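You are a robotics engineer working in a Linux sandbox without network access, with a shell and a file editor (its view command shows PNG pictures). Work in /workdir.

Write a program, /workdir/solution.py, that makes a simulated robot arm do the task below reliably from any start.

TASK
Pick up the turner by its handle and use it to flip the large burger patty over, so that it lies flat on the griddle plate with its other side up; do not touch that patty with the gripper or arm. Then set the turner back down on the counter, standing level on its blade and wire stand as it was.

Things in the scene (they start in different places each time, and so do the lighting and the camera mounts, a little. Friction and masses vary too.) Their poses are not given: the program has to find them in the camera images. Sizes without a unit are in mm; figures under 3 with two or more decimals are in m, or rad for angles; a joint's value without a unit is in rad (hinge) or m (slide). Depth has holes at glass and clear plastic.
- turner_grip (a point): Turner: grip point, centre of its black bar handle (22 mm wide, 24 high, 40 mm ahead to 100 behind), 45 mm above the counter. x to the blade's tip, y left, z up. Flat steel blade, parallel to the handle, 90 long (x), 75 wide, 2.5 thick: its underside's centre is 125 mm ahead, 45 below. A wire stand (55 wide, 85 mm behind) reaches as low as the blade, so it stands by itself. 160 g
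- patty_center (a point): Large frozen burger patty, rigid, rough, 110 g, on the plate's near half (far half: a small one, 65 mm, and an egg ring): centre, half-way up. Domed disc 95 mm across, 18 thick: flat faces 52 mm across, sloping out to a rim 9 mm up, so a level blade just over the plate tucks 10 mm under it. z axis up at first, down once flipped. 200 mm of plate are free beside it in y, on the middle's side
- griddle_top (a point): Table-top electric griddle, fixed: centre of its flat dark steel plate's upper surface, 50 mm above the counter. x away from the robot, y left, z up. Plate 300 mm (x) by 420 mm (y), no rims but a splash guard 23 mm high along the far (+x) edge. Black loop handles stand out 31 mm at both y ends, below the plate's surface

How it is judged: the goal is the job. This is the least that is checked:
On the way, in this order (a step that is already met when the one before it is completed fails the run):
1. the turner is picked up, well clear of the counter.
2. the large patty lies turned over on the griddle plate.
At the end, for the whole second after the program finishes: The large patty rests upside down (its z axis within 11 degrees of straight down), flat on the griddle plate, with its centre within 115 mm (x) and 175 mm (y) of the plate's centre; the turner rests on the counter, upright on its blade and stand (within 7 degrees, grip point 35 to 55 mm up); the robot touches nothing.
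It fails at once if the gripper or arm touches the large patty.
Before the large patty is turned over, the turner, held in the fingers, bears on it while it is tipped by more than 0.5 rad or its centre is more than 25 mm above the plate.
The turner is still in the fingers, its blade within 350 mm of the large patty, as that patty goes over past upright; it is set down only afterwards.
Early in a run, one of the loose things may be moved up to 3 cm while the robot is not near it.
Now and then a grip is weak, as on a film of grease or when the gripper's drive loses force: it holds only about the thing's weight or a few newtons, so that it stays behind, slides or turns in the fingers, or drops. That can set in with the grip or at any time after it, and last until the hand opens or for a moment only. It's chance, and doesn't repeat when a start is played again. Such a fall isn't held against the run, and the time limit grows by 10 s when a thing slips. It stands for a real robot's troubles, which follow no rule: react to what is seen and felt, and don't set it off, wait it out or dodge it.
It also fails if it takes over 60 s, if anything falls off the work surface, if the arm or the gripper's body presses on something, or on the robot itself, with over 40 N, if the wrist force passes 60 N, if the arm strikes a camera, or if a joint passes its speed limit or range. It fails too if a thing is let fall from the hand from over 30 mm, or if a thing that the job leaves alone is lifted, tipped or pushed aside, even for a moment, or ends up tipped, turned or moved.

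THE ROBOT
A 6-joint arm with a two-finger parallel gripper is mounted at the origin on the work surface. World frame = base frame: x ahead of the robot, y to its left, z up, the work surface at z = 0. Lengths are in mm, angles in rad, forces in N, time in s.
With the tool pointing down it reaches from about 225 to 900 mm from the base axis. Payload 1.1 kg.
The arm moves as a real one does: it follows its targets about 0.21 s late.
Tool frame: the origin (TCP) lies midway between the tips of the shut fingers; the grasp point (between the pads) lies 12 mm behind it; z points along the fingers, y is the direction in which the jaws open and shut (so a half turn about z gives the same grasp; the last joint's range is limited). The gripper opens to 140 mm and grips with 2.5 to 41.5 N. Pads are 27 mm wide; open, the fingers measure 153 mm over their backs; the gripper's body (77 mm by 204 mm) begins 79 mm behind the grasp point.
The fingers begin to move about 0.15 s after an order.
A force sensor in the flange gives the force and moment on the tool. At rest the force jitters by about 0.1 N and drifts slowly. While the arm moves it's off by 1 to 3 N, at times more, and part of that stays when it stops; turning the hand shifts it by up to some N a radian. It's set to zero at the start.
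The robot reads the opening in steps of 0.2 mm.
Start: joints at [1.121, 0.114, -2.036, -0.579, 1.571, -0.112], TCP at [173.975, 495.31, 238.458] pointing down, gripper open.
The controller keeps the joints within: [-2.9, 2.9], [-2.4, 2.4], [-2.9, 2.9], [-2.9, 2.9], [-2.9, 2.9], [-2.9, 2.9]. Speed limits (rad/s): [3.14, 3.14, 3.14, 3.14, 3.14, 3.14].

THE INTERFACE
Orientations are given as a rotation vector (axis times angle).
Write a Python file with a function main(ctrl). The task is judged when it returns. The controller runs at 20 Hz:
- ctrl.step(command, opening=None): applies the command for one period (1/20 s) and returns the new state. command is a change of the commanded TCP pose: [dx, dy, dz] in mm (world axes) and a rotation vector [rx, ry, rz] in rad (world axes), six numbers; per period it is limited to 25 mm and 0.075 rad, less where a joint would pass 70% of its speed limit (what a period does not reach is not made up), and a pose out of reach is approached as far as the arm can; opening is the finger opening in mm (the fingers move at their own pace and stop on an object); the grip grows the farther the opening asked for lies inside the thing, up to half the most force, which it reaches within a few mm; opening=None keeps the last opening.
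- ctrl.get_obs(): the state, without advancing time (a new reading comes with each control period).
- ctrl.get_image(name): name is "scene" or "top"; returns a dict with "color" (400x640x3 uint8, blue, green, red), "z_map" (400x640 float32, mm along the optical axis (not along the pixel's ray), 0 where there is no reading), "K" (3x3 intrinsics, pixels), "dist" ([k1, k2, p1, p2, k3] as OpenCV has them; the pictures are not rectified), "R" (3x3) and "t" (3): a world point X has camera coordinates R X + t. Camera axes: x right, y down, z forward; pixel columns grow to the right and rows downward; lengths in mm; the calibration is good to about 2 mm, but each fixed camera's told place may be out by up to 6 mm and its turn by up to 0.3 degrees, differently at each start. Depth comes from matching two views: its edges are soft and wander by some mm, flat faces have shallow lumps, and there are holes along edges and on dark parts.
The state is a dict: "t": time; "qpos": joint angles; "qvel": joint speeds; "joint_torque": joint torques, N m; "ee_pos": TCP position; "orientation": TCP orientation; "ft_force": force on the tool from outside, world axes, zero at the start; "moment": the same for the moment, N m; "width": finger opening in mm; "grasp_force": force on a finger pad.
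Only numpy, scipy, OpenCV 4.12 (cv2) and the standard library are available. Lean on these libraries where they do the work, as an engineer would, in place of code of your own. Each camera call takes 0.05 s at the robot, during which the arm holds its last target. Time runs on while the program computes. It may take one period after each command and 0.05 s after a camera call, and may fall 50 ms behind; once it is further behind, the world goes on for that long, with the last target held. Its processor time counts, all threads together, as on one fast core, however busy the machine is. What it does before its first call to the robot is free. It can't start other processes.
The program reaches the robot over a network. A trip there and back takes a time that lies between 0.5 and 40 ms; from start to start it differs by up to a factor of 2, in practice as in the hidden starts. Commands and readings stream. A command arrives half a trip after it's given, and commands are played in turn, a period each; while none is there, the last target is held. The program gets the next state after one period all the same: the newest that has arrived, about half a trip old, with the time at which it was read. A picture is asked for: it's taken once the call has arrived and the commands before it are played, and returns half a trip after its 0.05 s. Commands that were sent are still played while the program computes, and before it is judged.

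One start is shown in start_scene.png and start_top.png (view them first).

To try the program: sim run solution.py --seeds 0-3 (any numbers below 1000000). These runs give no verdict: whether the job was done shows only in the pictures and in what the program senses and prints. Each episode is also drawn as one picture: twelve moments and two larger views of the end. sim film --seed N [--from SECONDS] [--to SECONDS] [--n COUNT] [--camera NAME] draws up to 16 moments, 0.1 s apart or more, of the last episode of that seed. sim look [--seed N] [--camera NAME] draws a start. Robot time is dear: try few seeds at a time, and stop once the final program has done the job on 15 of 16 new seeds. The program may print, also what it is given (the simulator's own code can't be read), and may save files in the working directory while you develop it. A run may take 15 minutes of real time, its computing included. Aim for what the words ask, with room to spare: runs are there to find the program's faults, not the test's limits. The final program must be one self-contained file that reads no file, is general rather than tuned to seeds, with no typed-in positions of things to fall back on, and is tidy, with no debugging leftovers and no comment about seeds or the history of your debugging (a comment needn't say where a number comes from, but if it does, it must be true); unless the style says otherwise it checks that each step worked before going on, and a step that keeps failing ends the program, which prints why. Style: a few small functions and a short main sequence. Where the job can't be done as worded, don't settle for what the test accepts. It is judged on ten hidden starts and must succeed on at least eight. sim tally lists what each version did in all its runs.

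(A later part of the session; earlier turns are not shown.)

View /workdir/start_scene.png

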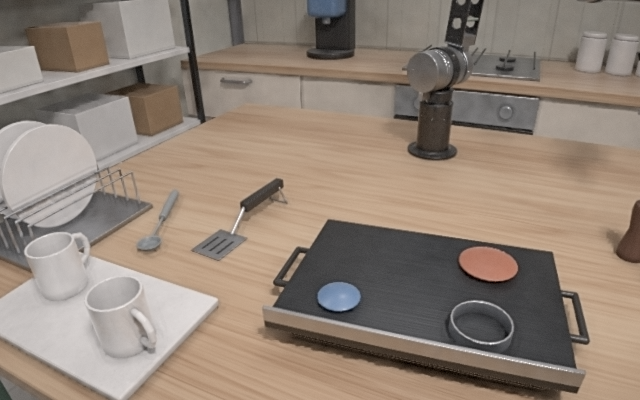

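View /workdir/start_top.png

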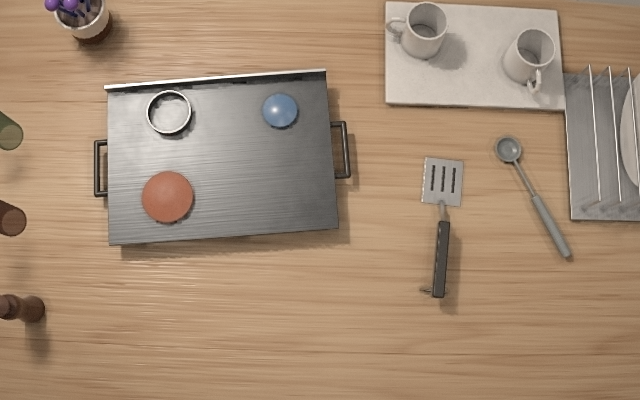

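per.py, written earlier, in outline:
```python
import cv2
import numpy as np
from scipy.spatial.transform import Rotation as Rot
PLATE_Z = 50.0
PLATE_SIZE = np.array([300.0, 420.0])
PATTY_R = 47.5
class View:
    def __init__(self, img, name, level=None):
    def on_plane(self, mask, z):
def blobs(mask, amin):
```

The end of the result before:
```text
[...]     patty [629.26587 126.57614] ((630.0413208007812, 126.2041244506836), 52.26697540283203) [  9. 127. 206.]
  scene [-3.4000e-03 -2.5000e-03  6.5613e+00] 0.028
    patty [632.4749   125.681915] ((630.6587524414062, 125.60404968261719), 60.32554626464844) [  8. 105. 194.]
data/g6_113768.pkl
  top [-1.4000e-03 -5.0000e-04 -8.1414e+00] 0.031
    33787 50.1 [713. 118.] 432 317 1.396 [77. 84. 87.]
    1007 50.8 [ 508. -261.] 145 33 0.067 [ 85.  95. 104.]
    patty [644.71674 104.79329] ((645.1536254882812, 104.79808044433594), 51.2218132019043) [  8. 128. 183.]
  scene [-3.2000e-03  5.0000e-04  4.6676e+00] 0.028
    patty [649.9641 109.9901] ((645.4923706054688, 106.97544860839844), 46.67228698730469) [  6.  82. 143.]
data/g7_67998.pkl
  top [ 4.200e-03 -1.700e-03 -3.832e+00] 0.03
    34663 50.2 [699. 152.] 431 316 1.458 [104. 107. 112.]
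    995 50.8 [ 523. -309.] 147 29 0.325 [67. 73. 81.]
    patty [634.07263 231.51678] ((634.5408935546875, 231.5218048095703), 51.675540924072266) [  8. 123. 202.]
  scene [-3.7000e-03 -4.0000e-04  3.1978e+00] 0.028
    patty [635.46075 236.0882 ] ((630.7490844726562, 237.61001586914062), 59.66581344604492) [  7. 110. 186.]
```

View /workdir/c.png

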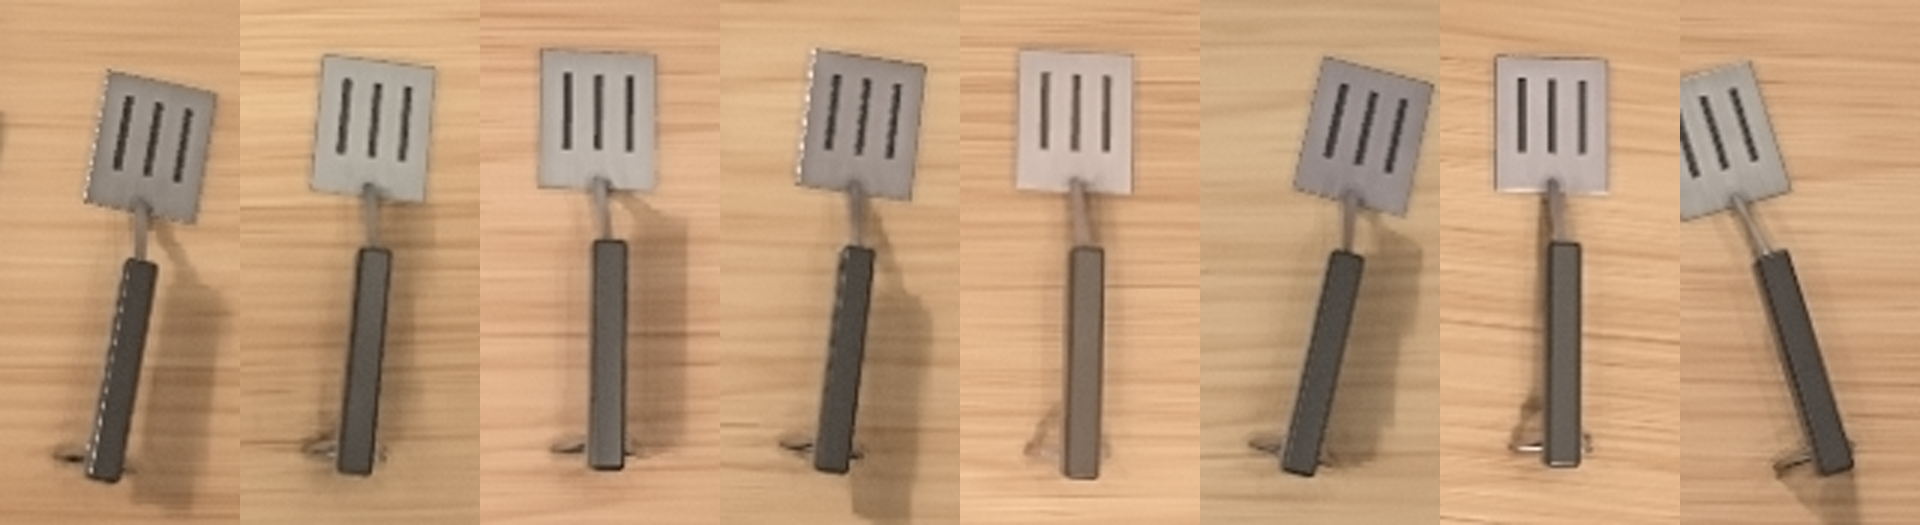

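```bash
cd /workdir; sed '/^if __name__/,$d' per.py > e1.py; cat >> e1.py <<'E'
import pickle,os
LOG=[];IM=[]
def down(yaw): return Rot.from_euler('z',yaw)*Rot.from_euler('x',np.pi)
class Arm:
    def __init__(s,c):
        s.c=c;s.o=c.get_obs();s.sync();s.tag=''
    def sync(s): s.pos=s.o['ee_pos'].copy();s.rot=Rot.from_rotvec(s.o['orientation'])
    def step(s,p,r,op=None):
        s.o=s.c.step(np.r_[p-s.pos,(r*s.rot.inv()).as_rotvec()],op);s.pos=np.array(p,float);s.rot=r
        LOG.append((s.tag,s.pos.copy(),s.o))
    def wait(s,n,op=None):
        for _ in range(n): s.step(s.pos,s.rot,op)
    def move(s,p,r=None,v=250,op=None):
        r=s.rot if r is None else r
        p0,r0=s.pos,s.rot;w=(r*r0.inv()).as_rotvec()
        n=max(6,int(20*1.57*max(np.linalg.norm(p-p0)/v,np.linalg.norm(w)/1.0)))
        for i in range(1,n+1):
            u=.5-.5*np.cos(np.pi*i/n); s.step(p0+(p-p0)*u,Rot.from_rotvec(w*u)*r0,op)
    def snap(s,t): IM.append((t,s.o,s.c.get_image('top'),s.c.get_image('scene')))
    def rep(s,t):
        o=s.o;print(t,round(o['t'],2),'err',(o['ee_pos']-s.pos).round(2),(Rot.from_rotvec(o['orientation'])*s.rot.inv()).as_rotvec().round(4),'F',o['ft_force'].round(2),'M',o['moment'].round(3),round(o['width'],1),round(o['grasp_force'],1));s.tag=t
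def arc(th,rho):
    a=np.arctan2(9,21.5)
    def rot(v,t): return np.array([v[0]*np.cos(t)+v[1]*np.sin(t),-v[0]*np.sin(t)+v[1]*np.cos(t)])
    c=np.array([-rho,-min(9,(47.5-rho)*9/21.5)])
    if th<a: return np.array([26,0])+rot(c-[26,-9],th)
    return np.array([26+np.hypot(21.5,9),0])+rot(c-[47.5,0],th)
def main(ctrl):
    A=Arm(ctrl);v=View(ctrl.get_image('top'),'top')
    for b in blobs((v.height>30)&(v.height<85),300):
        if b.sum()>10000:
            b=cv2.morphologyEx(cv2.morphologyEx(b.astype('u1'),cv2.MORPH_CLOSE,np.ones((5,5))),cv2.MORPH_OPEN,np.ones((15,15)))>0
            gc,_,_,ga=rect(v.on_plane(b,50));ga=ga%np.pi-np.pi/2
        else:
            c,a,w,ang=rect(v.on_plane(b,55))
            if w<40 and 120<a<170 and c[1]>-450: tc,ta=c,ang
    hsv=cv2.cvtColor(v.color,cv2.COLOR_BGR2HSV)
    m=(hsv[...,1]>70)&((hsv[...,0]<12)|(hsv[...,0]>170))&(v.height>45)&(v.height<80)
    pc=v.on_plane(blobs(m,100)[0],59).mean(0)
    g=tc+28*np.array([np.cos(ta),np.sin(ta)])
    A.move(np.r_[g,170],down(ta),400,80);A.wait(8);A.rep('hover');A.snap('hover')
    A.move(np.r_[g,33]);A.wait(8);A.rep('down');A.snap('down')
    A.wait(25,0);A.rep('closed');A.snap('closed')
    A.move(np.r_[g,33+85]);A.wait(10);A.rep('up');A.snap('up')
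    ex=np.array([np.cos(ga),np.sin(ga)]);ey=np.array([-ex[1],ex[0]])
    s=-np.sign((pc-gc)@ey);d=s*ey
    print(gc,ga,pc,s)
    def P(u,z): return np.r_[pc+d*(u-37.5)-125*ex,33+50+z]
    A.move(P(-70,35),down(ga));A.wait(10);A.rep('over');A.snap('over')
    A.move(P(-70,4));A.wait(10);A.rep('low');A.snap('low')
    for z in (3,2,1,.5,0,-.5,-1,-1.5):
        A.step(P(-70,z),A.rot);A.wait(8);A.rep('z%g'%z)
    A.step(P(-70,.7),A.rot);A.wait(8);A.rep('back')
    A.move(P(-22,.7),v=50);A.wait(8);A.rep('tuck');A.snap('tuck')
    u0=-22-arc(0,34)[0]
    for i,th in enumerate(np.linspace(0,1.95,50)):
        q=arc(th,34-14*th/1.57)
        A.step(P(u0+q[0],q[1]-3.1),A.rot)
        if i%10==9: A.rep('arc%.2f'%th);A.snap('arc')
    A.wait(15);A.rep('done');A.snap('done')
    A.move(np.r_[g,33+85],down(ta));A.move(np.r_[g,33.5]);A.wait(8);A.rep('set');A.wait(20,80);A.move(np.r_[g,170]);A.wait(6);A.snap('end')
    pickle.dump((LOG,IM),open('data/e%d.pkl'%int(gc[0]),'wb'))
E
sim run e1.py --seeds 0-1; ls pics data
```

```text
seed 0: ran (30.58 s)
  peaks (forces smoothed over 0.04 s; joint_speed as a share of its limit): {'wrist_N': 4.91, 'joint_speed': 0.34}
  printed:
    hover 3.76 err [0.12 1.29 0.97] [-0.0006 -0.0023  0.0009] F [ 3.81 -4.4  -0.63] M [-0.168 -0.136 -0.044] 80.0 0.0
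    down 5.15 err [0.76 0.37 2.22] [-0.0012 -0.0032 -0.0001] F [ 3.4  -4.94  0.02] M [-0.191 -0.139 -0.06 ] 80.0 0.0
    closed 6.54 err [0.42 0.46 0.96] [-0.0005 -0.0029 -0.0004] F [ 2.5  -4.7   3.45] M [-0.107  0.208  0.005] 21.9 20.8
    up 7.68 err [-0.28  1.13 -1.07] [ 0.0013  0.0001 -0.0001] F [ 4.08 -4.41 -2.11] M [-0.173 -0.156 -0.049] 21.9 20.7
    [707.31164551 102.61360168] -0.18658439492231427 [664.86993 193.67566] -1.0
    over 12.03 err [0.37 0.42 0.77] [-0.0007 -0.0021 -0.0003] F [ 4.39 -5.89 -2.23] M [-0.223 -0.139 -0.069] 21.9 20.7
    low 12.97 err [0.59 0.8  1.49] [-0.0003 -0.0028 -0.    ] F [ 4.28 -5.55 -0.98] M [-0.181 -0.144 -0.07 ] 21.9 20.7
    z3 13.55 err [0.32 0.67 0.78] [-0.0007 -0.002  -0.    ] F [ 3.42 -5.   -1.31] M [-0.172 -0.102 -0.058] 21.9 20.7
    z2 14.0 err [0.29 0.66 0.72] [-0.0007 -0.0019 -0.    ] F [ 3.79 -4.68 -1.09] M [-0.163 -0.131 -0.05 ] 21.9 20.7
    z1 14.45 err [0.3  0.66 0.74] [-0.0007 -0.002  -0.    ] F [ 3.58 -5.25 -1.2 ] M [-0.177 -0.133 -0.067] 21.9 20.7
    z0.5 14.9 err [0.26 0.67 0.7 ] [-0.0007 -0.0019 -0.    ] F [ 3.76 -5.4  -1.44] M [-0.186 -0.134 -0.052] 21.9 20.7
    z0 15.35 err [0.46 0.73 1.  ] [-0.0005 -0.0025 -0.    ] F [ 2.92 -5.76  0.28] M [-0.291 -0.043 -0.097] 21.9 20.8
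    z-0.5 15.8 err [0.64 0.83 1.27] [-0.0002 -0.0032 -0.0001] F [ 1.86 -5.43  2.38] M [-0.358  0.042 -0.132] 21.9 20.8
    z-1 16.25 err [0.17 0.93 0.81] [-0.0003 -0.002   0.0002] F [ 0.88 -5.09  3.37] M [-0.285  0.213 -0.15 ] 21.9 20.7
    z-1.5 16.7 err [0.24 0.97 0.83] [-0.0002 -0.0021  0.0002] F [ 1.11 -4.74  3.4 ] M [-0.253  0.198 -0.122] 21.9 20.7
    back 17.15 err [-0.47  0.45 -0.84] [-0.002   0.0004  0.0006] F [ 3.89 -5.23 -1.29] M [-0.176 -0.163 -0.049] 21.9 20.7
    tuck 19.05 err [0.33 0.85 0.71] [-0.0005 -0.002   0.0001] F [ 4.89 -4.85 -2.24] M [-0.062 -0.143 -0.016] 21.9 20.7
    arc0.36 19.69 err [ 1.33  4.78 -7.06] [-0.0002 -0.0031  0.0001] F [ 4.22 -4.97 -2.41] M [-0.052 -0.123  0.003] 21.9 20.7
    arc0.76 20.33 err [ 1.75  7.88 -8.59] [-0.0007 -0.0022 -0.    ] F [ 4.52 -4.66 -2.37] M [-0.065 -0.124  0.003] 21.9 20.7
    arc1.15 20.98 err [ 2.49 10.96 -4.94] [-0.0005 -0.0028  0.0002] F [ 4.78 -4.35 -1.97] M [-0.006 -0.198  0.028] 21.9 20.7
    arc1.55 21.62 err [ 2.44 11.67 -0.7 ] [-0.0009 -0.002  -0.0002] F [ 4.07 -4.15 -1.68] M [-0.131 -0.169 -0.012] 21.9 20.7
    arc1.95 22.26 err [ 2.2  10.85  3.56] [-0.0008 -0.0017 -0.0001] F [ 3.67 -4.87 -1.26] M [-0.174 -0.12  -0.049] 21.9 20.7
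    done 23.14 err [0.33 0.74 0.75] [-0.0006 -0.0021  0.0001] F [ 4.3  -4.76 -1.93] M [-0.183 -0.136 -0.05 ] 21.9 20.7
    set 26.98 err [1.01 0.42 2.6 ] [-0.0013 -0.0035  0.0003] F [ 3.51 -4.89 -1.52] M [-0.169 -0.129 -0.046] 21.9 20.7
seed 1: ran (28.51 s, 0.07 s of it while the program computed)
  peaks (forces smoothed over 0.04 s; joint_speed as a share of its limit): {'wrist_N': 3.56, 'joint_speed': 0.36}
  printed:
    hover 3.67 err [0.16 1.32 0.98] [-0.0008 -0.0023  0.001 ] F [-4.36  1.31 -0.44] M [-0.003  0.014 -0.01 ] 80.0 0.0
    down 5.07 err [0.75 0.34 2.18] [-0.0013 -0.0031 -0.0001] F [-4.5   0.12  0.52] M [-0.008  0.005 -0.007] 80.0 0.0
    closed 6.47 err [0.36 0.65 0.82] [-0.0004 -0.0024 -0.0006] F [-4.89  0.6   2.28] M [ 0.042  0.157 -0.019] 21.9 20.7
    up 7.62 err [-0.3   1.02 -0.99] [ 0.0009  0.     -0.0003] F [-4.81  0.87 -2.34] M [-0.002  0.068 -0.023] 21.9 20.7
    [693.25036621 165.37667847] 0.1666157467527909 [622.35547 137.46867] 1.0
    over 9.97 err [0.28 0.18 0.76] [ 0.     -0.0022 -0.0009] F [-4.08 -0.69 -1.85] M [-0.014  0.076 -0.025] 21.9 20.7
    low 10.92 err [0.66 0.63 1.49] [-0.     -0.0031 -0.    ] F [-2.95 -0.04 -1.32] M [-0.035  0.06  -0.003] 21.9 20.7
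    z3 11.52 err [0.33 0.66 0.79] [ 0.     -0.0021  0.    ] F [-2.83 -0.45 -1.04] M [-0.016  0.052 -0.017] 21.9 20.7
    z2 11.97 err [0.31 0.66 0.77] [ 0.0001 -0.002  -0.    ] F [-3.11 -0.75 -1.43] M [-0.01   0.053 -0.034] 21.9 20.7
    z1 12.42 err [0.29 0.65 0.75] [ 0.0001 -0.002  -0.    ] F [-3.41 -0.65 -0.84] M [-0.018  0.053 -0.019] 21.9 20.7
    z0.5 12.87 err [0.28 0.67 0.72] [ 0.0001 -0.002  -0.    ] F [-3.79 -0.04 -0.88] M [-0.019  0.058 -0.008] 21.9 20.7
    z0 13.32 err [0.39 0.66 0.84] [ 0.     -0.0024  0.    ] F [-4.03 -0.18 -0.22] M [-0.032  0.042 -0.008] 21.9 20.7
    z-0.5 13.77 err [0.53 0.66 1.03] [ 0.0001 -0.0029 -0.    ] F [-4.82 -0.18  1.44] M [0.023 0.123 0.023] 21.9 20.7
    z-1 14.22 err [0.61 0.64 1.04] [ 0.     -0.003  -0.0001] F [-4.95 -0.63  2.45] M [-0.066  0.052 -0.042] 21.9 20.8
    z-1.5 14.67 err [0.28 0.63 0.75] [-0.     -0.002  -0.0002] F [-5.57 -1.08  2.68] M [-0.209  0.164 -0.055] 21.9 20.8
    back 15.12 err [-0.67  0.92 -0.54] [0.0005 0.0008 0.0002] F [-3.84 -0.44 -1.37] M [-0.016  0.045 -0.019] 21.9 20.7
    tuck 17.02 err [0.35 0.51 0.73] [ 0.     -0.0021 -0.0002] F [-3.44 -1.2  -2.14] M [-0.204  0.107 -0.092] 21.9 20.8
    arc0.36 17.67 err [ 0.71 -3.46 -7.79] [ 0.0001 -0.0022 -0.0001] F [-3.48 -1.06 -2.38] M [-0.226  0.095 -0.1  ] 21.9 20.8
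    arc0.76 18.32 err [ 1.61 -6.77 -9.02] [ 0.0003 -0.0022  0.0001] F [-3.27 -0.92 -1.97] M [-0.2    0.115 -0.09 ] 21.9 20.8
    arc1.15 18.98 err [ 2.42 -9.97 -5.24] [ 0.0002 -0.003  -0.0003] F [-3.05 -1.06 -1.3 ] M [-0.266  0.006 -0.143] 21.9 20.8
    arc1.55 19.63 err [  2.35 -10.83  -0.72] [ 0.0003 -0.0023  0.0002] F [-3.58 -1.1  -1.37] M [-0.13   0.005 -0.076] 21.9 20.8
    arc1.95 20.28 err [ 1.86 -9.98  3.97] [ 0.0002 -0.0015  0.0002] F [-3.58 -0.13 -1.65] M [-0.017  0.05  -0.017] 21.9 20.7
    done 21.18 err [0.35 0.64 0.77] [ 0.0001 -0.0022 -0.0001] F [-3.3  -1.51 -1.18] M [-0.023  0.062 -0.028] 21.9 20.7
    set 24.83 err [1.01 0.41 2.56] [-0.0014 -0.0033  0.0004] F [-4.61  0.68 -1.26] M [-0.01   0.042 -0.034] 21.9 20.7
seed 0 drawn, picture: /workdir/pics/film_10_0.png
seed 1 drawn, picture: /workdir/pics/film_10_1.png
2 run
data:
e693.pkl
e707.pkl
g0_84494.pkl
g1_48394.pkl
g2_71351.pkl
g3_62489.pkl
g4_85150.pkl
g5_63687.pkl
g6_113768.pkl
g7_67998.pkl

pics:
film_10_0.png
film_10_1.png
```

View /workdir/pics/film_10_0.png

```bash
cd /workdir; cat > v2.py <<'E'
import pickle,sys,cv2,numpy as np
L,IM=pickle.load(open(sys.argv[1],'rb'))
T=[]
for t,o,a,b in IM:
    i=np.vstack([a['color'][80:330,80:480],b['color'][80:330,160:560]]).copy();cv2.putText(i,t,(5,20),0,.6,(0,0,255),2);T.append(i)
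while len(T)%5:T.append(T[0]*0)
cv2.imwrite('c.png',np.vstack([np.hstack(T[i:i+5]) for i in range(0,len(T),5)]))
E
python3 v2.py data/e693.pkl
```

View /workdir/c.png

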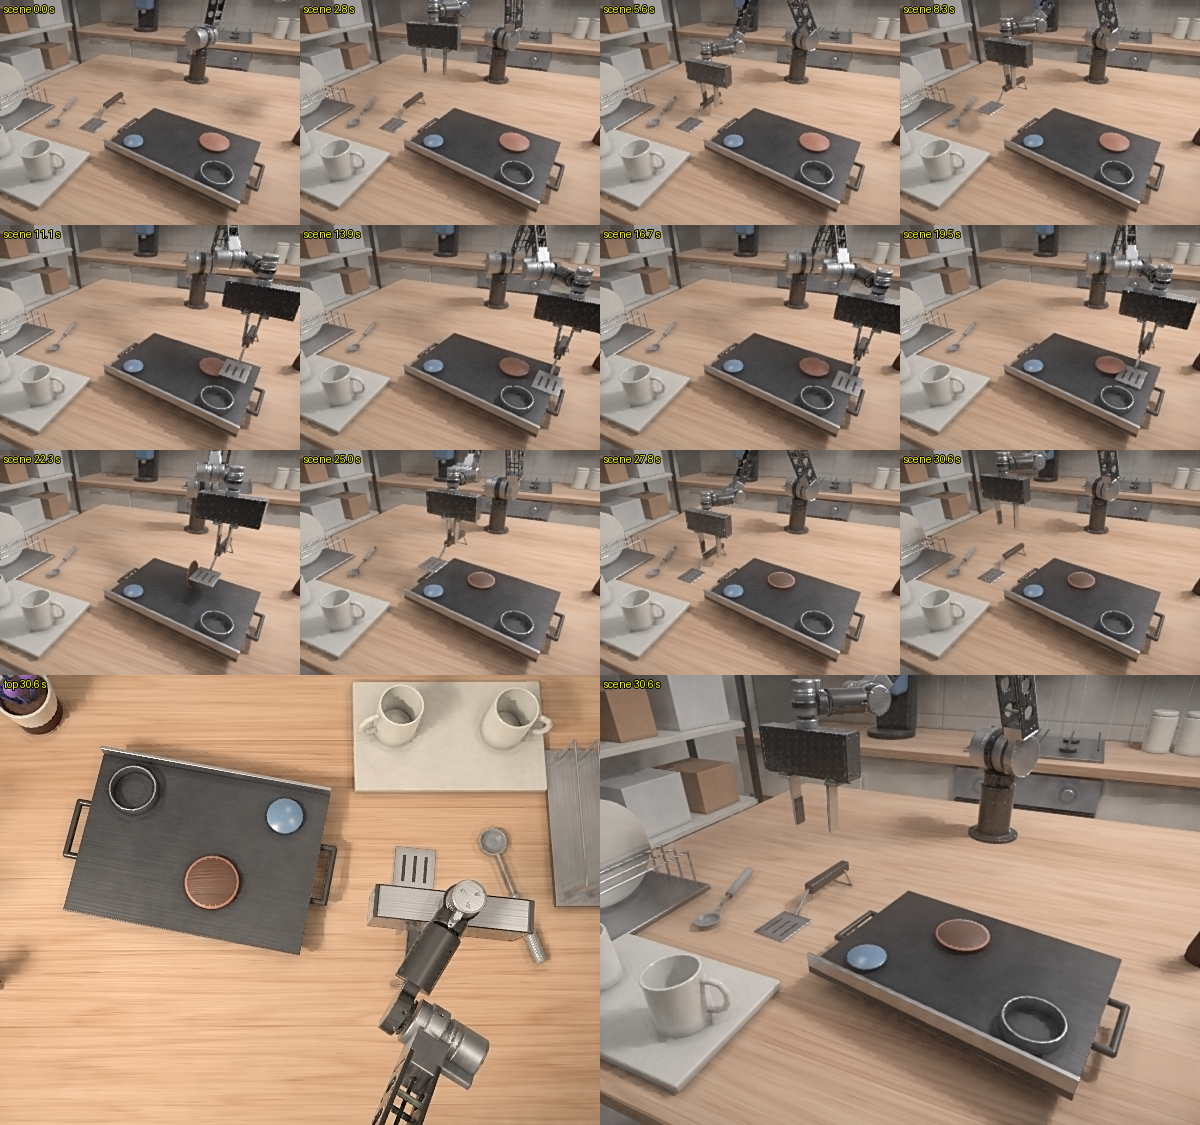

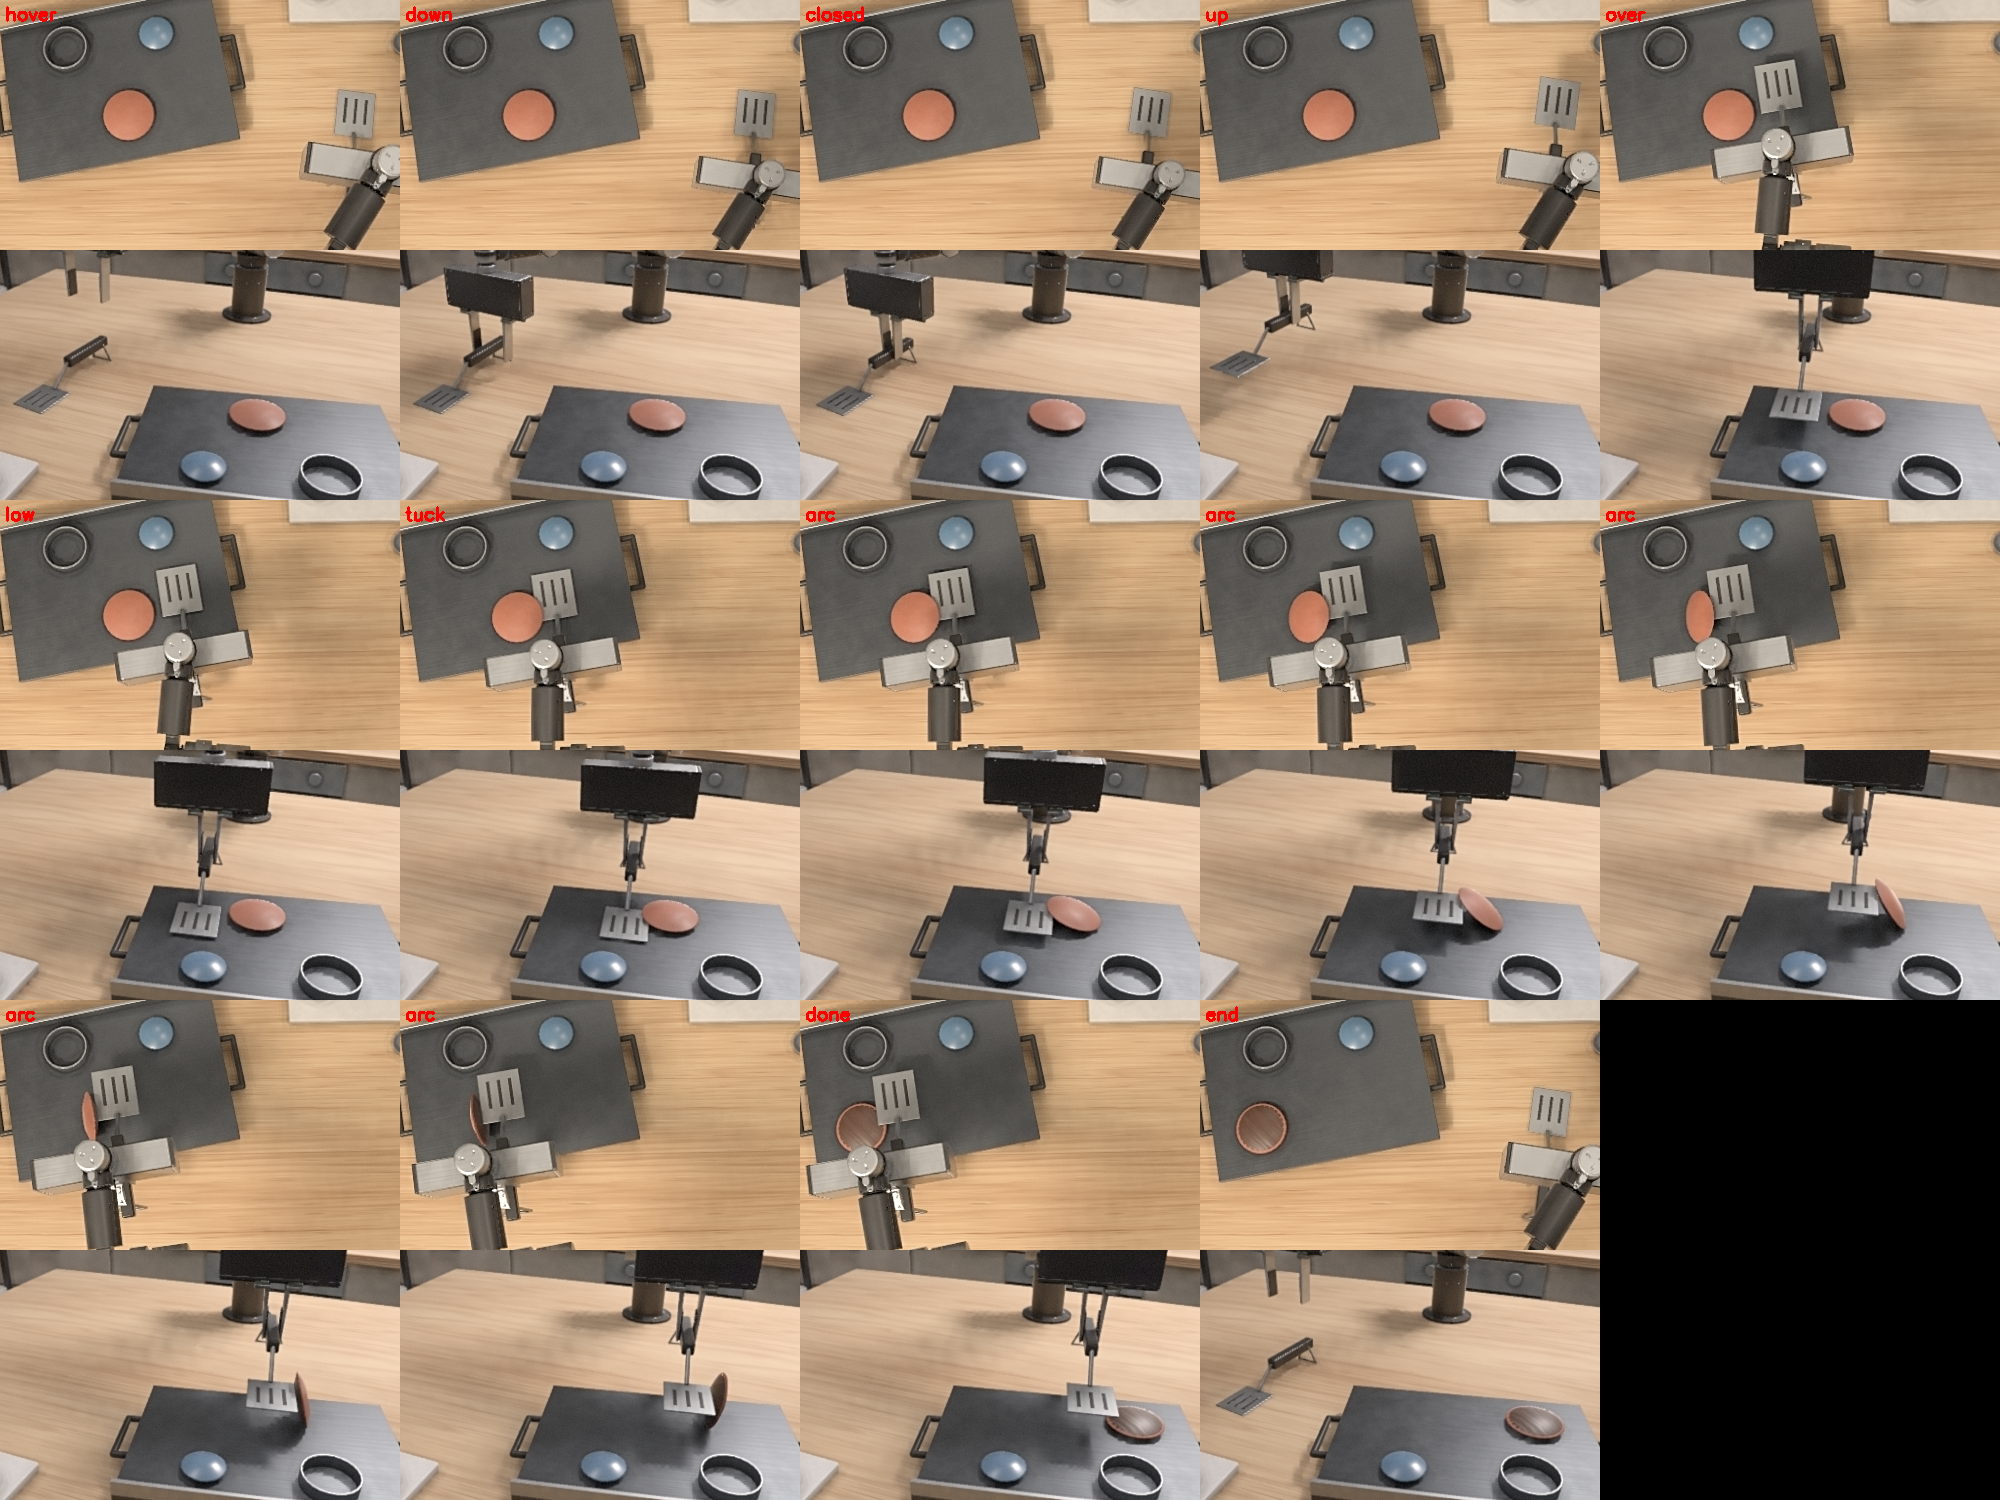

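```bash
cd /workdir; cat > a.py <<'E'
from per import *
import pickle,glob
np.set_printoptions(suppress=True,linewidth=200)
for f in sorted(glob.glob('data/g*.pkl')):
    d=pickle.load(open(f,'rb')); View._rays={}
    v=View(d['top'][0],'top');s=View(d['scene'][0],'scene')
    b=blobs((v.height>30)&(v.height<85),10000)[0]
    b=cv2.morphologyEx(cv2.morphologyEx(b.astype('u1'),cv2.MORPH_CLOSE,np.ones((5,5))),cv2.MORPH_OPEN,np.ones((15,15)))>0
    gc,_,_,ga=rect(v.on_plane(b,50));ga=ga%np.pi-np.pi/2
    R=np.array([[np.cos(ga),-np.sin(ga)],[np.sin(ga),np.cos(ga)]])
    L=(v.points[...,:2]-gc)@R; ins=(abs(L)<[135,200]).all(-1)&v.valid
    print(f,gc.round(),round(ga,2),[ (L[b].mean(0).round(),L[b][:,0].min().round()) for b in blobs(ins&(v.height>56),80)])
    rg=v.color[...,2].astype(int)-v.color[...,1]; print('  rg plate',np.percentile(rg[ins],[5,50,80,90,97]))
    for w in (v,s):
        P=w.points;m=w.valid&(P[...,1]>380)&(P[...,1]<650)&(P[...,0]>300)&(P[...,0]<800)&(w.height>70)
        print('   ',[(P[b].mean(0).round(),P[b][:,1].min().round(),P[b][:,2].max().round()) for b in blobs(m,60)])
T=[]
for f in glob.glob('data/e*.pkl'):
    LOG,IM=pickle.load(open(f,'rb'));View._rays={}
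    for t,o,a,b in IM:
        v=View(a,'top');r=Rot.from_rotvec(o['orientation'])
        L=r.inv().apply((v.points-o['ee_pos']).reshape(-1,3)).reshape(400,640,3)*[1,-1,-1]
        m=v.valid&(L[...,0]>65)&(L[...,0]<220)&(abs(L[...,1])<60)&(abs(L[...,2]+33)<12)
        if t in('up','over','arc'):
            b=blobs(m,50)
            if b:
                b=cv2.morphologyEx(b[0].astype('u1'),cv2.MORPH_OPEN,np.ones((9,9)))>0;p=L[b]
                print(t,b.sum(),p.mean(0).round(1),np.median(p[:,2]).round(1),np.percentile(p[:,:2],[2,98],axis=0).T.round().ravel(),np.linalg.lstsq(np.c_[p[:,:2],p[:,0]*0+1],p[:,2])[0][:2].round(3))
        if t in('over','end','done'):
            c=cv2.applyColorMap(np.clip((np.nan_to_num(v.height)+10)*255/140,0,255).astype('u1'),cv2.COLORMAP_TURBO)
            rg=np.clip((v.color[...,2].astype(int)-v.color[...,1])*3,0,255).astype('u1')
            T.append(np.vstack([c[60:330,60:400],cv2.cvtColor(rg,8)[60:330,60:400]]))
    for tag,p,o in LOG:
        if tag in('over','low','z3','z2') : print(tag,p[2].round(1),o['ee_pos'][2].round(1),o['ft_force'].round(1),o['moment'].round(2))
    print([round(o['width']) for tag,p,o in LOG if tag in('down','set')])
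cv2.imwrite('c.png',np.hstack(T))
E
python3 a.py
```

View /workdir/c.png

```text
data/g0_84494.pkl [691. 106.] -0.17 [(array([-67.,  41.]), np.float64(-110.0)), (array([ 74., 118.]), np.float64(41.0)), (array([ 75., -90.]), np.float64(25.0))]
  rg plate [ 3.  4.  6.  7. 71.]
    [(array([469., 475., 105.]), np.float64(464.0), np.float64(134.0))]
    [(array([472., 473.,  95.]), np.float64(465.0), np.float64(118.0))]
data/g1_48394.pkl [693. 165.] 0.17 [(array([-73., -14.]), np.float64(-124.0)), (array([ 71., -90.]), np.float64(42.0)), (array([56., 82.]), np.float64(32.0)), (array([113.,  80.]), np.float64(100.0)), (array([133., 124.]), np.float64(130.0))]
  rg plate [ 1.  2.  3.  4. 71.]
    [(array([426., 467., 118.]), np.float64(450.0), np.float64(151.0))]
    [(array([449., 459., 106.]), np.float64(440.0), np.float64(148.0))]
data/g2_71351.pkl [707. 103.] -0.19 [(array([-60.,  80.]), np.float64(-103.0)), (array([  82., -142.]), np.float64(49.0)), (array([ 81., 134.]), np.float64(39.0))]
  rg plate [ 3.  4.  5.  6. 68.]
    [(array([471., 470., 104.]), np.float64(458.0), np.float64(130.0))]
    [(array([463., 478., 106.]), np.float64(464.0), np.float64(150.0))]
data/g3_62489.pkl [673.  96.] 0.01 [(array([-77., -15.]), np.float64(-124.0)), (array([  80., -104.]), np.float64(46.0)), (array([87., 93.]), np.float64(40.0))]
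  rg plate [ 3.  5.  7.  8. 64.]
    [(array([449., 464., 122.]), np.float64(449.0), np.float64(151.0))]
    [(array([466., 467., 108.]), np.float64(451.0), np.float64(146.0))]
data/g4_85150.pkl [693. 107.] -0.04 [(array([-55.,  26.]), np.float64(-103.0)), (array([ 70., -82.]), np.float64(38.0)), (array([109.,  96.]), np.float64(68.0)), (array([48., 75.]), np.float64(40.0))]
  rg plate [ 7.  9. 11. 12. 73.]
    [(array([455., 466., 110.]), np.float64(456.0), np.float64(144.0))]
    [(array([476., 477., 108.]), np.float64(458.0), np.float64(145.0))]
data/g5_63687.pkl [709. 144.] -0.09 [(array([-78., -25.]), np.float64(-124.0)), (array([ 78., 143.]), np.float64(44.0)), (array([ 91., -62.]), np.float64(36.0))]
  rg plate [ 2.  4.  4.  6. 73.]
    [(array([410., 482.,  95.]), np.float64(475.0), np.float64(110.0))]
    [(array([416., 486.,  90.]), np.float64(480.0), np.float64(115.0))]
data/g6_113768.pkl [713. 118.] -0.17 [(array([-67., -23.]), np.float64(-110.0)), (array([ 82., 108.]), np.float64(52.0)), (array([ 79., -78.]), np.float64(36.0))]
  rg plate [ 2.  3.  4.  7. 71.]
    [(array([431., 463., 120.]), np.float64(448.0), np.float64(151.0))]
    [(array([436., 470., 111.]), np.float64(451.0), np.float64(150.0))]
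data/g7_67998.pkl [699. 153.] -0.11 [(array([-70.,  70.]), np.float64(-117.0)), (array([ 83., 104.]), np.float64(51.0)), (array([  81., -120.]), np.float64(30.0)), (array([133.,  -6.]), np.float64(130.0))]
  rg plate [ 3.  6.  7.  7. 73.]
    [(array([453., 459., 119.]), np.float64(444.0), np.float64(150.0))]
    [(array([463., 458.,  92.]), np.float64(452.0), np.float64(118.0))]
up 1682 [150.7   7.2 -34.9] -34.2 [111. 192. -28.  40.] [-0.018 -0.007]
over 1730 [154.6   7.3 -32.6] -31.6 [114. 198. -26.  41.] [0.    0.026]
arc 3416 [152.    4.3 -33.8] -31.9 [ 79. 216. -47.  55.] [-0.016  0.086]
arc 2092 [152.2  10.8 -29.5] -28.4 [107. 202. -26.  52.] [-0.024  0.028]
arc 1925 [154.7  10.7 -30.7] -29.7 [113. 200. -24.  52.] [-0.017  0.003]
arc 1899 [152.9   7.  -30.7] -29.7 [113. 196. -27.  43.] [-0.     0.014]
arc 1969 [155.2   9.8 -31.4] -30.4 [115. 200. -25.  47.] [-0.017 -0.016]
over 115.9 118.7 [-3.7 -0.6 -1.1] [-0.01  0.06 -0.02]
over 110.2 118.7 [-3.3 -0.8 -1.7] [-0.03  0.06 -0.02]
over 102.5 118.4 [-3.4 -0.9 -1.1] [-0.01  0.08 -0.02]
over 94.8 117.5 [-3.1 -0.9 -0.5] [-0.01  0.06 -0.  ]
over 89.1 115.2 [-2.9 -0.5  0.1] [-0.02  0.03 -0.02]
over 87.0 110.7 [-3.3  0.1 -0.9] [-0.02  0.03 -0.  ]
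over 87.0 104.7 [-3.  -0.2 -1.2] [-0.02  0.06 -0.  ]
over 87.0 98.7 [-2.9 -1.2 -2.2] [-0.02  0.06  0.  ]
over 87.0 93.9 [-3.4 -0.  -2.8] [-0.02  0.07 -0.01]
over 87.0 90.9 [-2.5 -0.2 -2.4] [-0.02  0.07 -0.01]
over 87.0 89.4 [-3.6 -0.1 -1.5] [-0.02  0.05 -0.01]
over 87.0 88.8 [-3.6 -0.4 -1.3] [-0.01  0.05 -0.02]
over 87.0 88.7 [-3.3 -0.4 -1.4] [-0.01  0.06 -0.02]
over 87.0 88.6 [-3.2 -0.  -1.2] [-0.02  0.05 -0.02]
over 87.0 88.6 [-3.3 -0.1 -1.2] [-0.02  0.05 -0.  ]
over 87.0 88.5 [-2.9 -0.  -1.3] [-0.04  0.06 -0.  ]
low 86.0 88.1 [-3.  -0.  -1.4] [-0.02  0.05 -0.  ]
low 86.0 88.0 [-2.7 -0.3 -1.3] [-0.04  0.06 -0.01]
low 86.0 87.8 [-3.  -0.  -0.9] [-0.01  0.06 -0.01]
low 86.0 87.5 [-3.1 -0.3 -1.7] [-0.03  0.05 -0.01]
low 86.0 87.2 [-3.1  0.  -1.2] [-0.01  0.06 -0.  ]
low 86.0 87.0 [-2.9 -0.2 -1.3] [-0.02  0.06 -0.01]
low 86.0 86.9 [-3.  -0.2 -1.4] [-0.01  0.06 -0.02]
low 86.0 86.8 [-2.7 -0.3 -1.3] [-0.02  0.07 -0.02]
low 86.0 86.8 [-2.8 -0.4 -1. ] [-0.02  0.05 -0.02]
z3 85.0 86.8 [-3.  -0.4 -1.6] [-0.02  0.05 -0.01]
z3 85.0 86.8 [-3.2 -0.3 -1.4] [-0.02  0.06 -0.01]
z3 85.0 86.7 [-3.1 -0.8 -1.5] [-0.02  0.06 -0.02]
z3 85.0 86.4 [-3.  -0.8 -1.3] [-0.02  0.06 -0.03]
z3 85.0 86.2 [-3.  -0.2 -1.5] [-0.02  0.06 -0.01]
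z3 85.0 86.0 [-3.3 -0.5 -1.6] [-0.02  0.06 -0.03]
z3 85.0 85.8 [-3.4 -0.5 -1.5] [-0.01  0.06 -0.02]
z3 85.0 85.8 [-3.6 -0.4 -1.5] [-0.03  0.06 -0.01]
z3 85.0 85.8 [-3.1 -0.8 -1.4] [-0.01  0.05 -0.03]
z2 84.0 85.8 [-3.2 -0.6 -1.4] [-0.02  0.08 -0.02]
z2 84.0 85.8 [-3.1 -1.  -1.4] [-0.02  0.06 -0.01]
z2 84.0 85.7 [-3.2 -0.5 -1.4] [-0.03  0.06 -0.01]
z2 84.0 85.5 [-3.3 -0.5 -1.7] [-0.02  0.07 -0.03]
z2 84.0 85.2 [-3.  -0.2 -1.2] [-0.02  0.06 -0.02]
z2 84.0 84.9 [-3.4 -0.2 -1.5] [-0.02  0.05 -0.  ]
z2 84.0 84.8 [-3.4 -0.3 -1.1] [-0.03  0.05 -0.01]
z2 84.0 84.8 [-3.5 -0.3 -1.2] [-0.02  0.04 -0.02]
z2 84.0 84.7 [-3.4 -0.7 -0.8] [-0.02  0.05 -0.02]
[80, 80, 80, 78, 71, 61, 51, 40, 30, 22, 22, 22, 22, 22, 22, 22, 22, 22, 22, 22, 22, 22, 22, 22, 22, 22, 22, 22, 24, 31, 40, 51, 61, 72, 77, 79, 80, 80, 80, 80, 80, 80, 80, 80, 80, 80, 80, 80, 80, 80, 80, 80, 80, 80, 80, 80, 80, 80, 80, 80, 80, 80, 80, 80, 80, 80, 80, 80]
up 1676 [133.3  -0.9 -32.1] -31.1 [ 94. 176. -34.  33.] [-0.013  0.035]
over 1703 [137.1  -0.8 -33.6] -32.8 [ 96. 179. -31.  36.] [0.002 0.02 ]
arc 2777 [132.    0.4 -31.9] -29.7 [ 79. 188. -53.  50.] [ 0.007 -0.067]
arc 1821 [140.1   0.9 -30.4] -29.3 [ 99. 182. -39.  39.] [-0.011 -0.073]
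arc 1962 [135.6  -3.1 -30.2] -29.2 [ 91. 181. -56.  38.] [-0.006 -0.048]
arc 1912 [136.8  -2.3 -29.2] -28.2 [ 96. 180. -55.  37.] [-0.036 -0.046]
arc 1943 [136.7  -4.3 -29.9] -29.1 [ 97. 180. -38.  34.] [ 0.009 -0.029]
over 115.9 118.7 [ 4.3 -5.4 -2.1] [-0.21 -0.15 -0.06]
over 110.2 118.7 [ 4.2 -5.8 -1.9] [-0.2  -0.14 -0.06]
over 102.5 118.3 [ 4.3 -5.2 -1.7] [-0.19 -0.12 -0.06]
over 94.8 117.2 [ 4.  -5.1 -0.9] [-0.19 -0.11 -0.06]
over 89.1 114.7 [ 3.1 -4.4 -0.8] [-0.19 -0.14 -0.05]
over 87.0 110.0 [ 3.9 -3.9 -0.2] [-0.19 -0.16 -0.06]
over 87.0 103.8 [ 3.9 -4.  -2. ] [-0.18 -0.14 -0.07]
over 87.0 97.6 [ 4.1 -3.5 -2. ] [-0.18 -0.15 -0.06]
over 87.0 92.9 [ 3.5 -5.  -1.7] [-0.2  -0.12 -0.05]
over 87.0 90.0 [ 3.4 -5.6 -2.5] [-0.2  -0.13 -0.06]
over 87.0 88.8 [ 3.9 -5.1 -2.1] [-0.18 -0.14 -0.06]
over 87.0 88.5 [ 4.1 -4.9 -1.3] [-0.15 -0.13 -0.07]
over 87.0 88.5 [ 4.3 -4.9 -1.7] [-0.16 -0.16 -0.07]
over 87.0 88.6 [ 4.2 -5.2 -1.2] [-0.19 -0.16 -0.07]
over 87.0 88.6 [ 4.1 -5.4 -1.4] [-0.2  -0.13 -0.06]
over 87.0 88.5 [ 4.3 -5.6 -1. ] [-0.18 -0.14 -0.07]
low 86.0 88.1 [ 4.6 -5.3 -1.3] [-0.18 -0.15 -0.07]
low 86.0 88.0 [ 4.3 -5.1 -1. ] [-0.19 -0.13 -0.05]
low 86.0 87.8 [ 4.1 -5.3 -1.2] [-0.2  -0.14 -0.06]
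low 86.0 87.5 [ 4.2 -5.8 -1.9] [-0.21 -0.13 -0.06]
low 86.0 87.2 [ 3.8 -5.5 -1.1] [-0.2  -0.13 -0.05]
low 86.0 87.0 [ 3.5 -5.3 -1.3] [-0.18 -0.11 -0.05]
low 86.0 86.8 [ 3.2 -4.9 -1.1] [-0.19 -0.11 -0.05]
low 86.0 86.8 [ 3.4 -5.1 -1.3] [-0.18 -0.1  -0.05]
low 86.0 86.8 [ 3.4 -5.  -1.3] [-0.17 -0.1  -0.06]
z3 85.0 86.8 [ 3.3 -5.2 -1.2] [-0.19 -0.11 -0.06]
z3 85.0 86.8 [ 3.3 -4.9 -1.4] [-0.2  -0.12 -0.04]
z3 85.0 86.7 [ 3.7 -5.1 -1.3] [-0.18 -0.13 -0.06]
z3 85.0 86.4 [ 3.7 -5.  -1.3] [-0.18 -0.14 -0.06]
z3 85.0 86.1 [ 3.7 -5.3 -1.1] [-0.19 -0.13 -0.07]
z3 85.0 85.9 [ 3.8 -5.  -1.2] [-0.18 -0.13 -0.05]
z3 85.0 85.8 [ 3.6 -4.8 -1. ] [-0.17 -0.13 -0.05]
z3 85.0 85.7 [ 3.4 -4.7 -1.1] [-0.17 -0.13 -0.05]
z3 85.0 85.7 [ 3.8 -4.7 -1.1] [-0.16 -0.13 -0.05]
z2 84.0 85.7 [ 3.4 -4.6 -1.2] [-0.18 -0.11 -0.06]
z2 84.0 85.7 [ 3.4 -4.7 -0.7] [-0.18 -0.11 -0.06]
z2 84.0 85.7 [ 3.5 -4.4 -1.1] [-0.18 -0.12 -0.05]
z2 84.0 85.4 [ 3.9 -4.8 -1.1] [-0.17 -0.12 -0.05]
z2 84.0 85.1 [ 3.7 -4.9 -1. ] [-0.18 -0.12 -0.06]
z2 84.0 84.9 [ 3.7 -4.8 -1.2] [-0.17 -0.12 -0.05]
z2 84.0 84.8 [ 3.8 -5.1 -1.2] [-0.17 -0.13 -0.05]
z2 84.0 84.7 [ 4.  -5.2 -1.5] [-0.19 -0.13 -0.07]
z2 84.0 84.7 [ 3.6 -5.3 -1.2] [-0.18 -0.13 -0.07]
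[80, 80, 80, 78, 70, 60, 49, 39, 28, 22, 22, 22, 22, 22, 22, 22, 22, 22, 22, 22, 22, 22, 22, 22, 22, 22, 22, 22, 24, 32, 42, 53, 63, 73, 78, 79, 80, 80, 80, 80, 80, 80, 80, 80, 80, 80, 80, 80, 80, 80, 80, 80, 80, 80, 80, 80, 80, 80, 80, 80, 80, 80, 80, 80, 80, 80, 80, 80]
```

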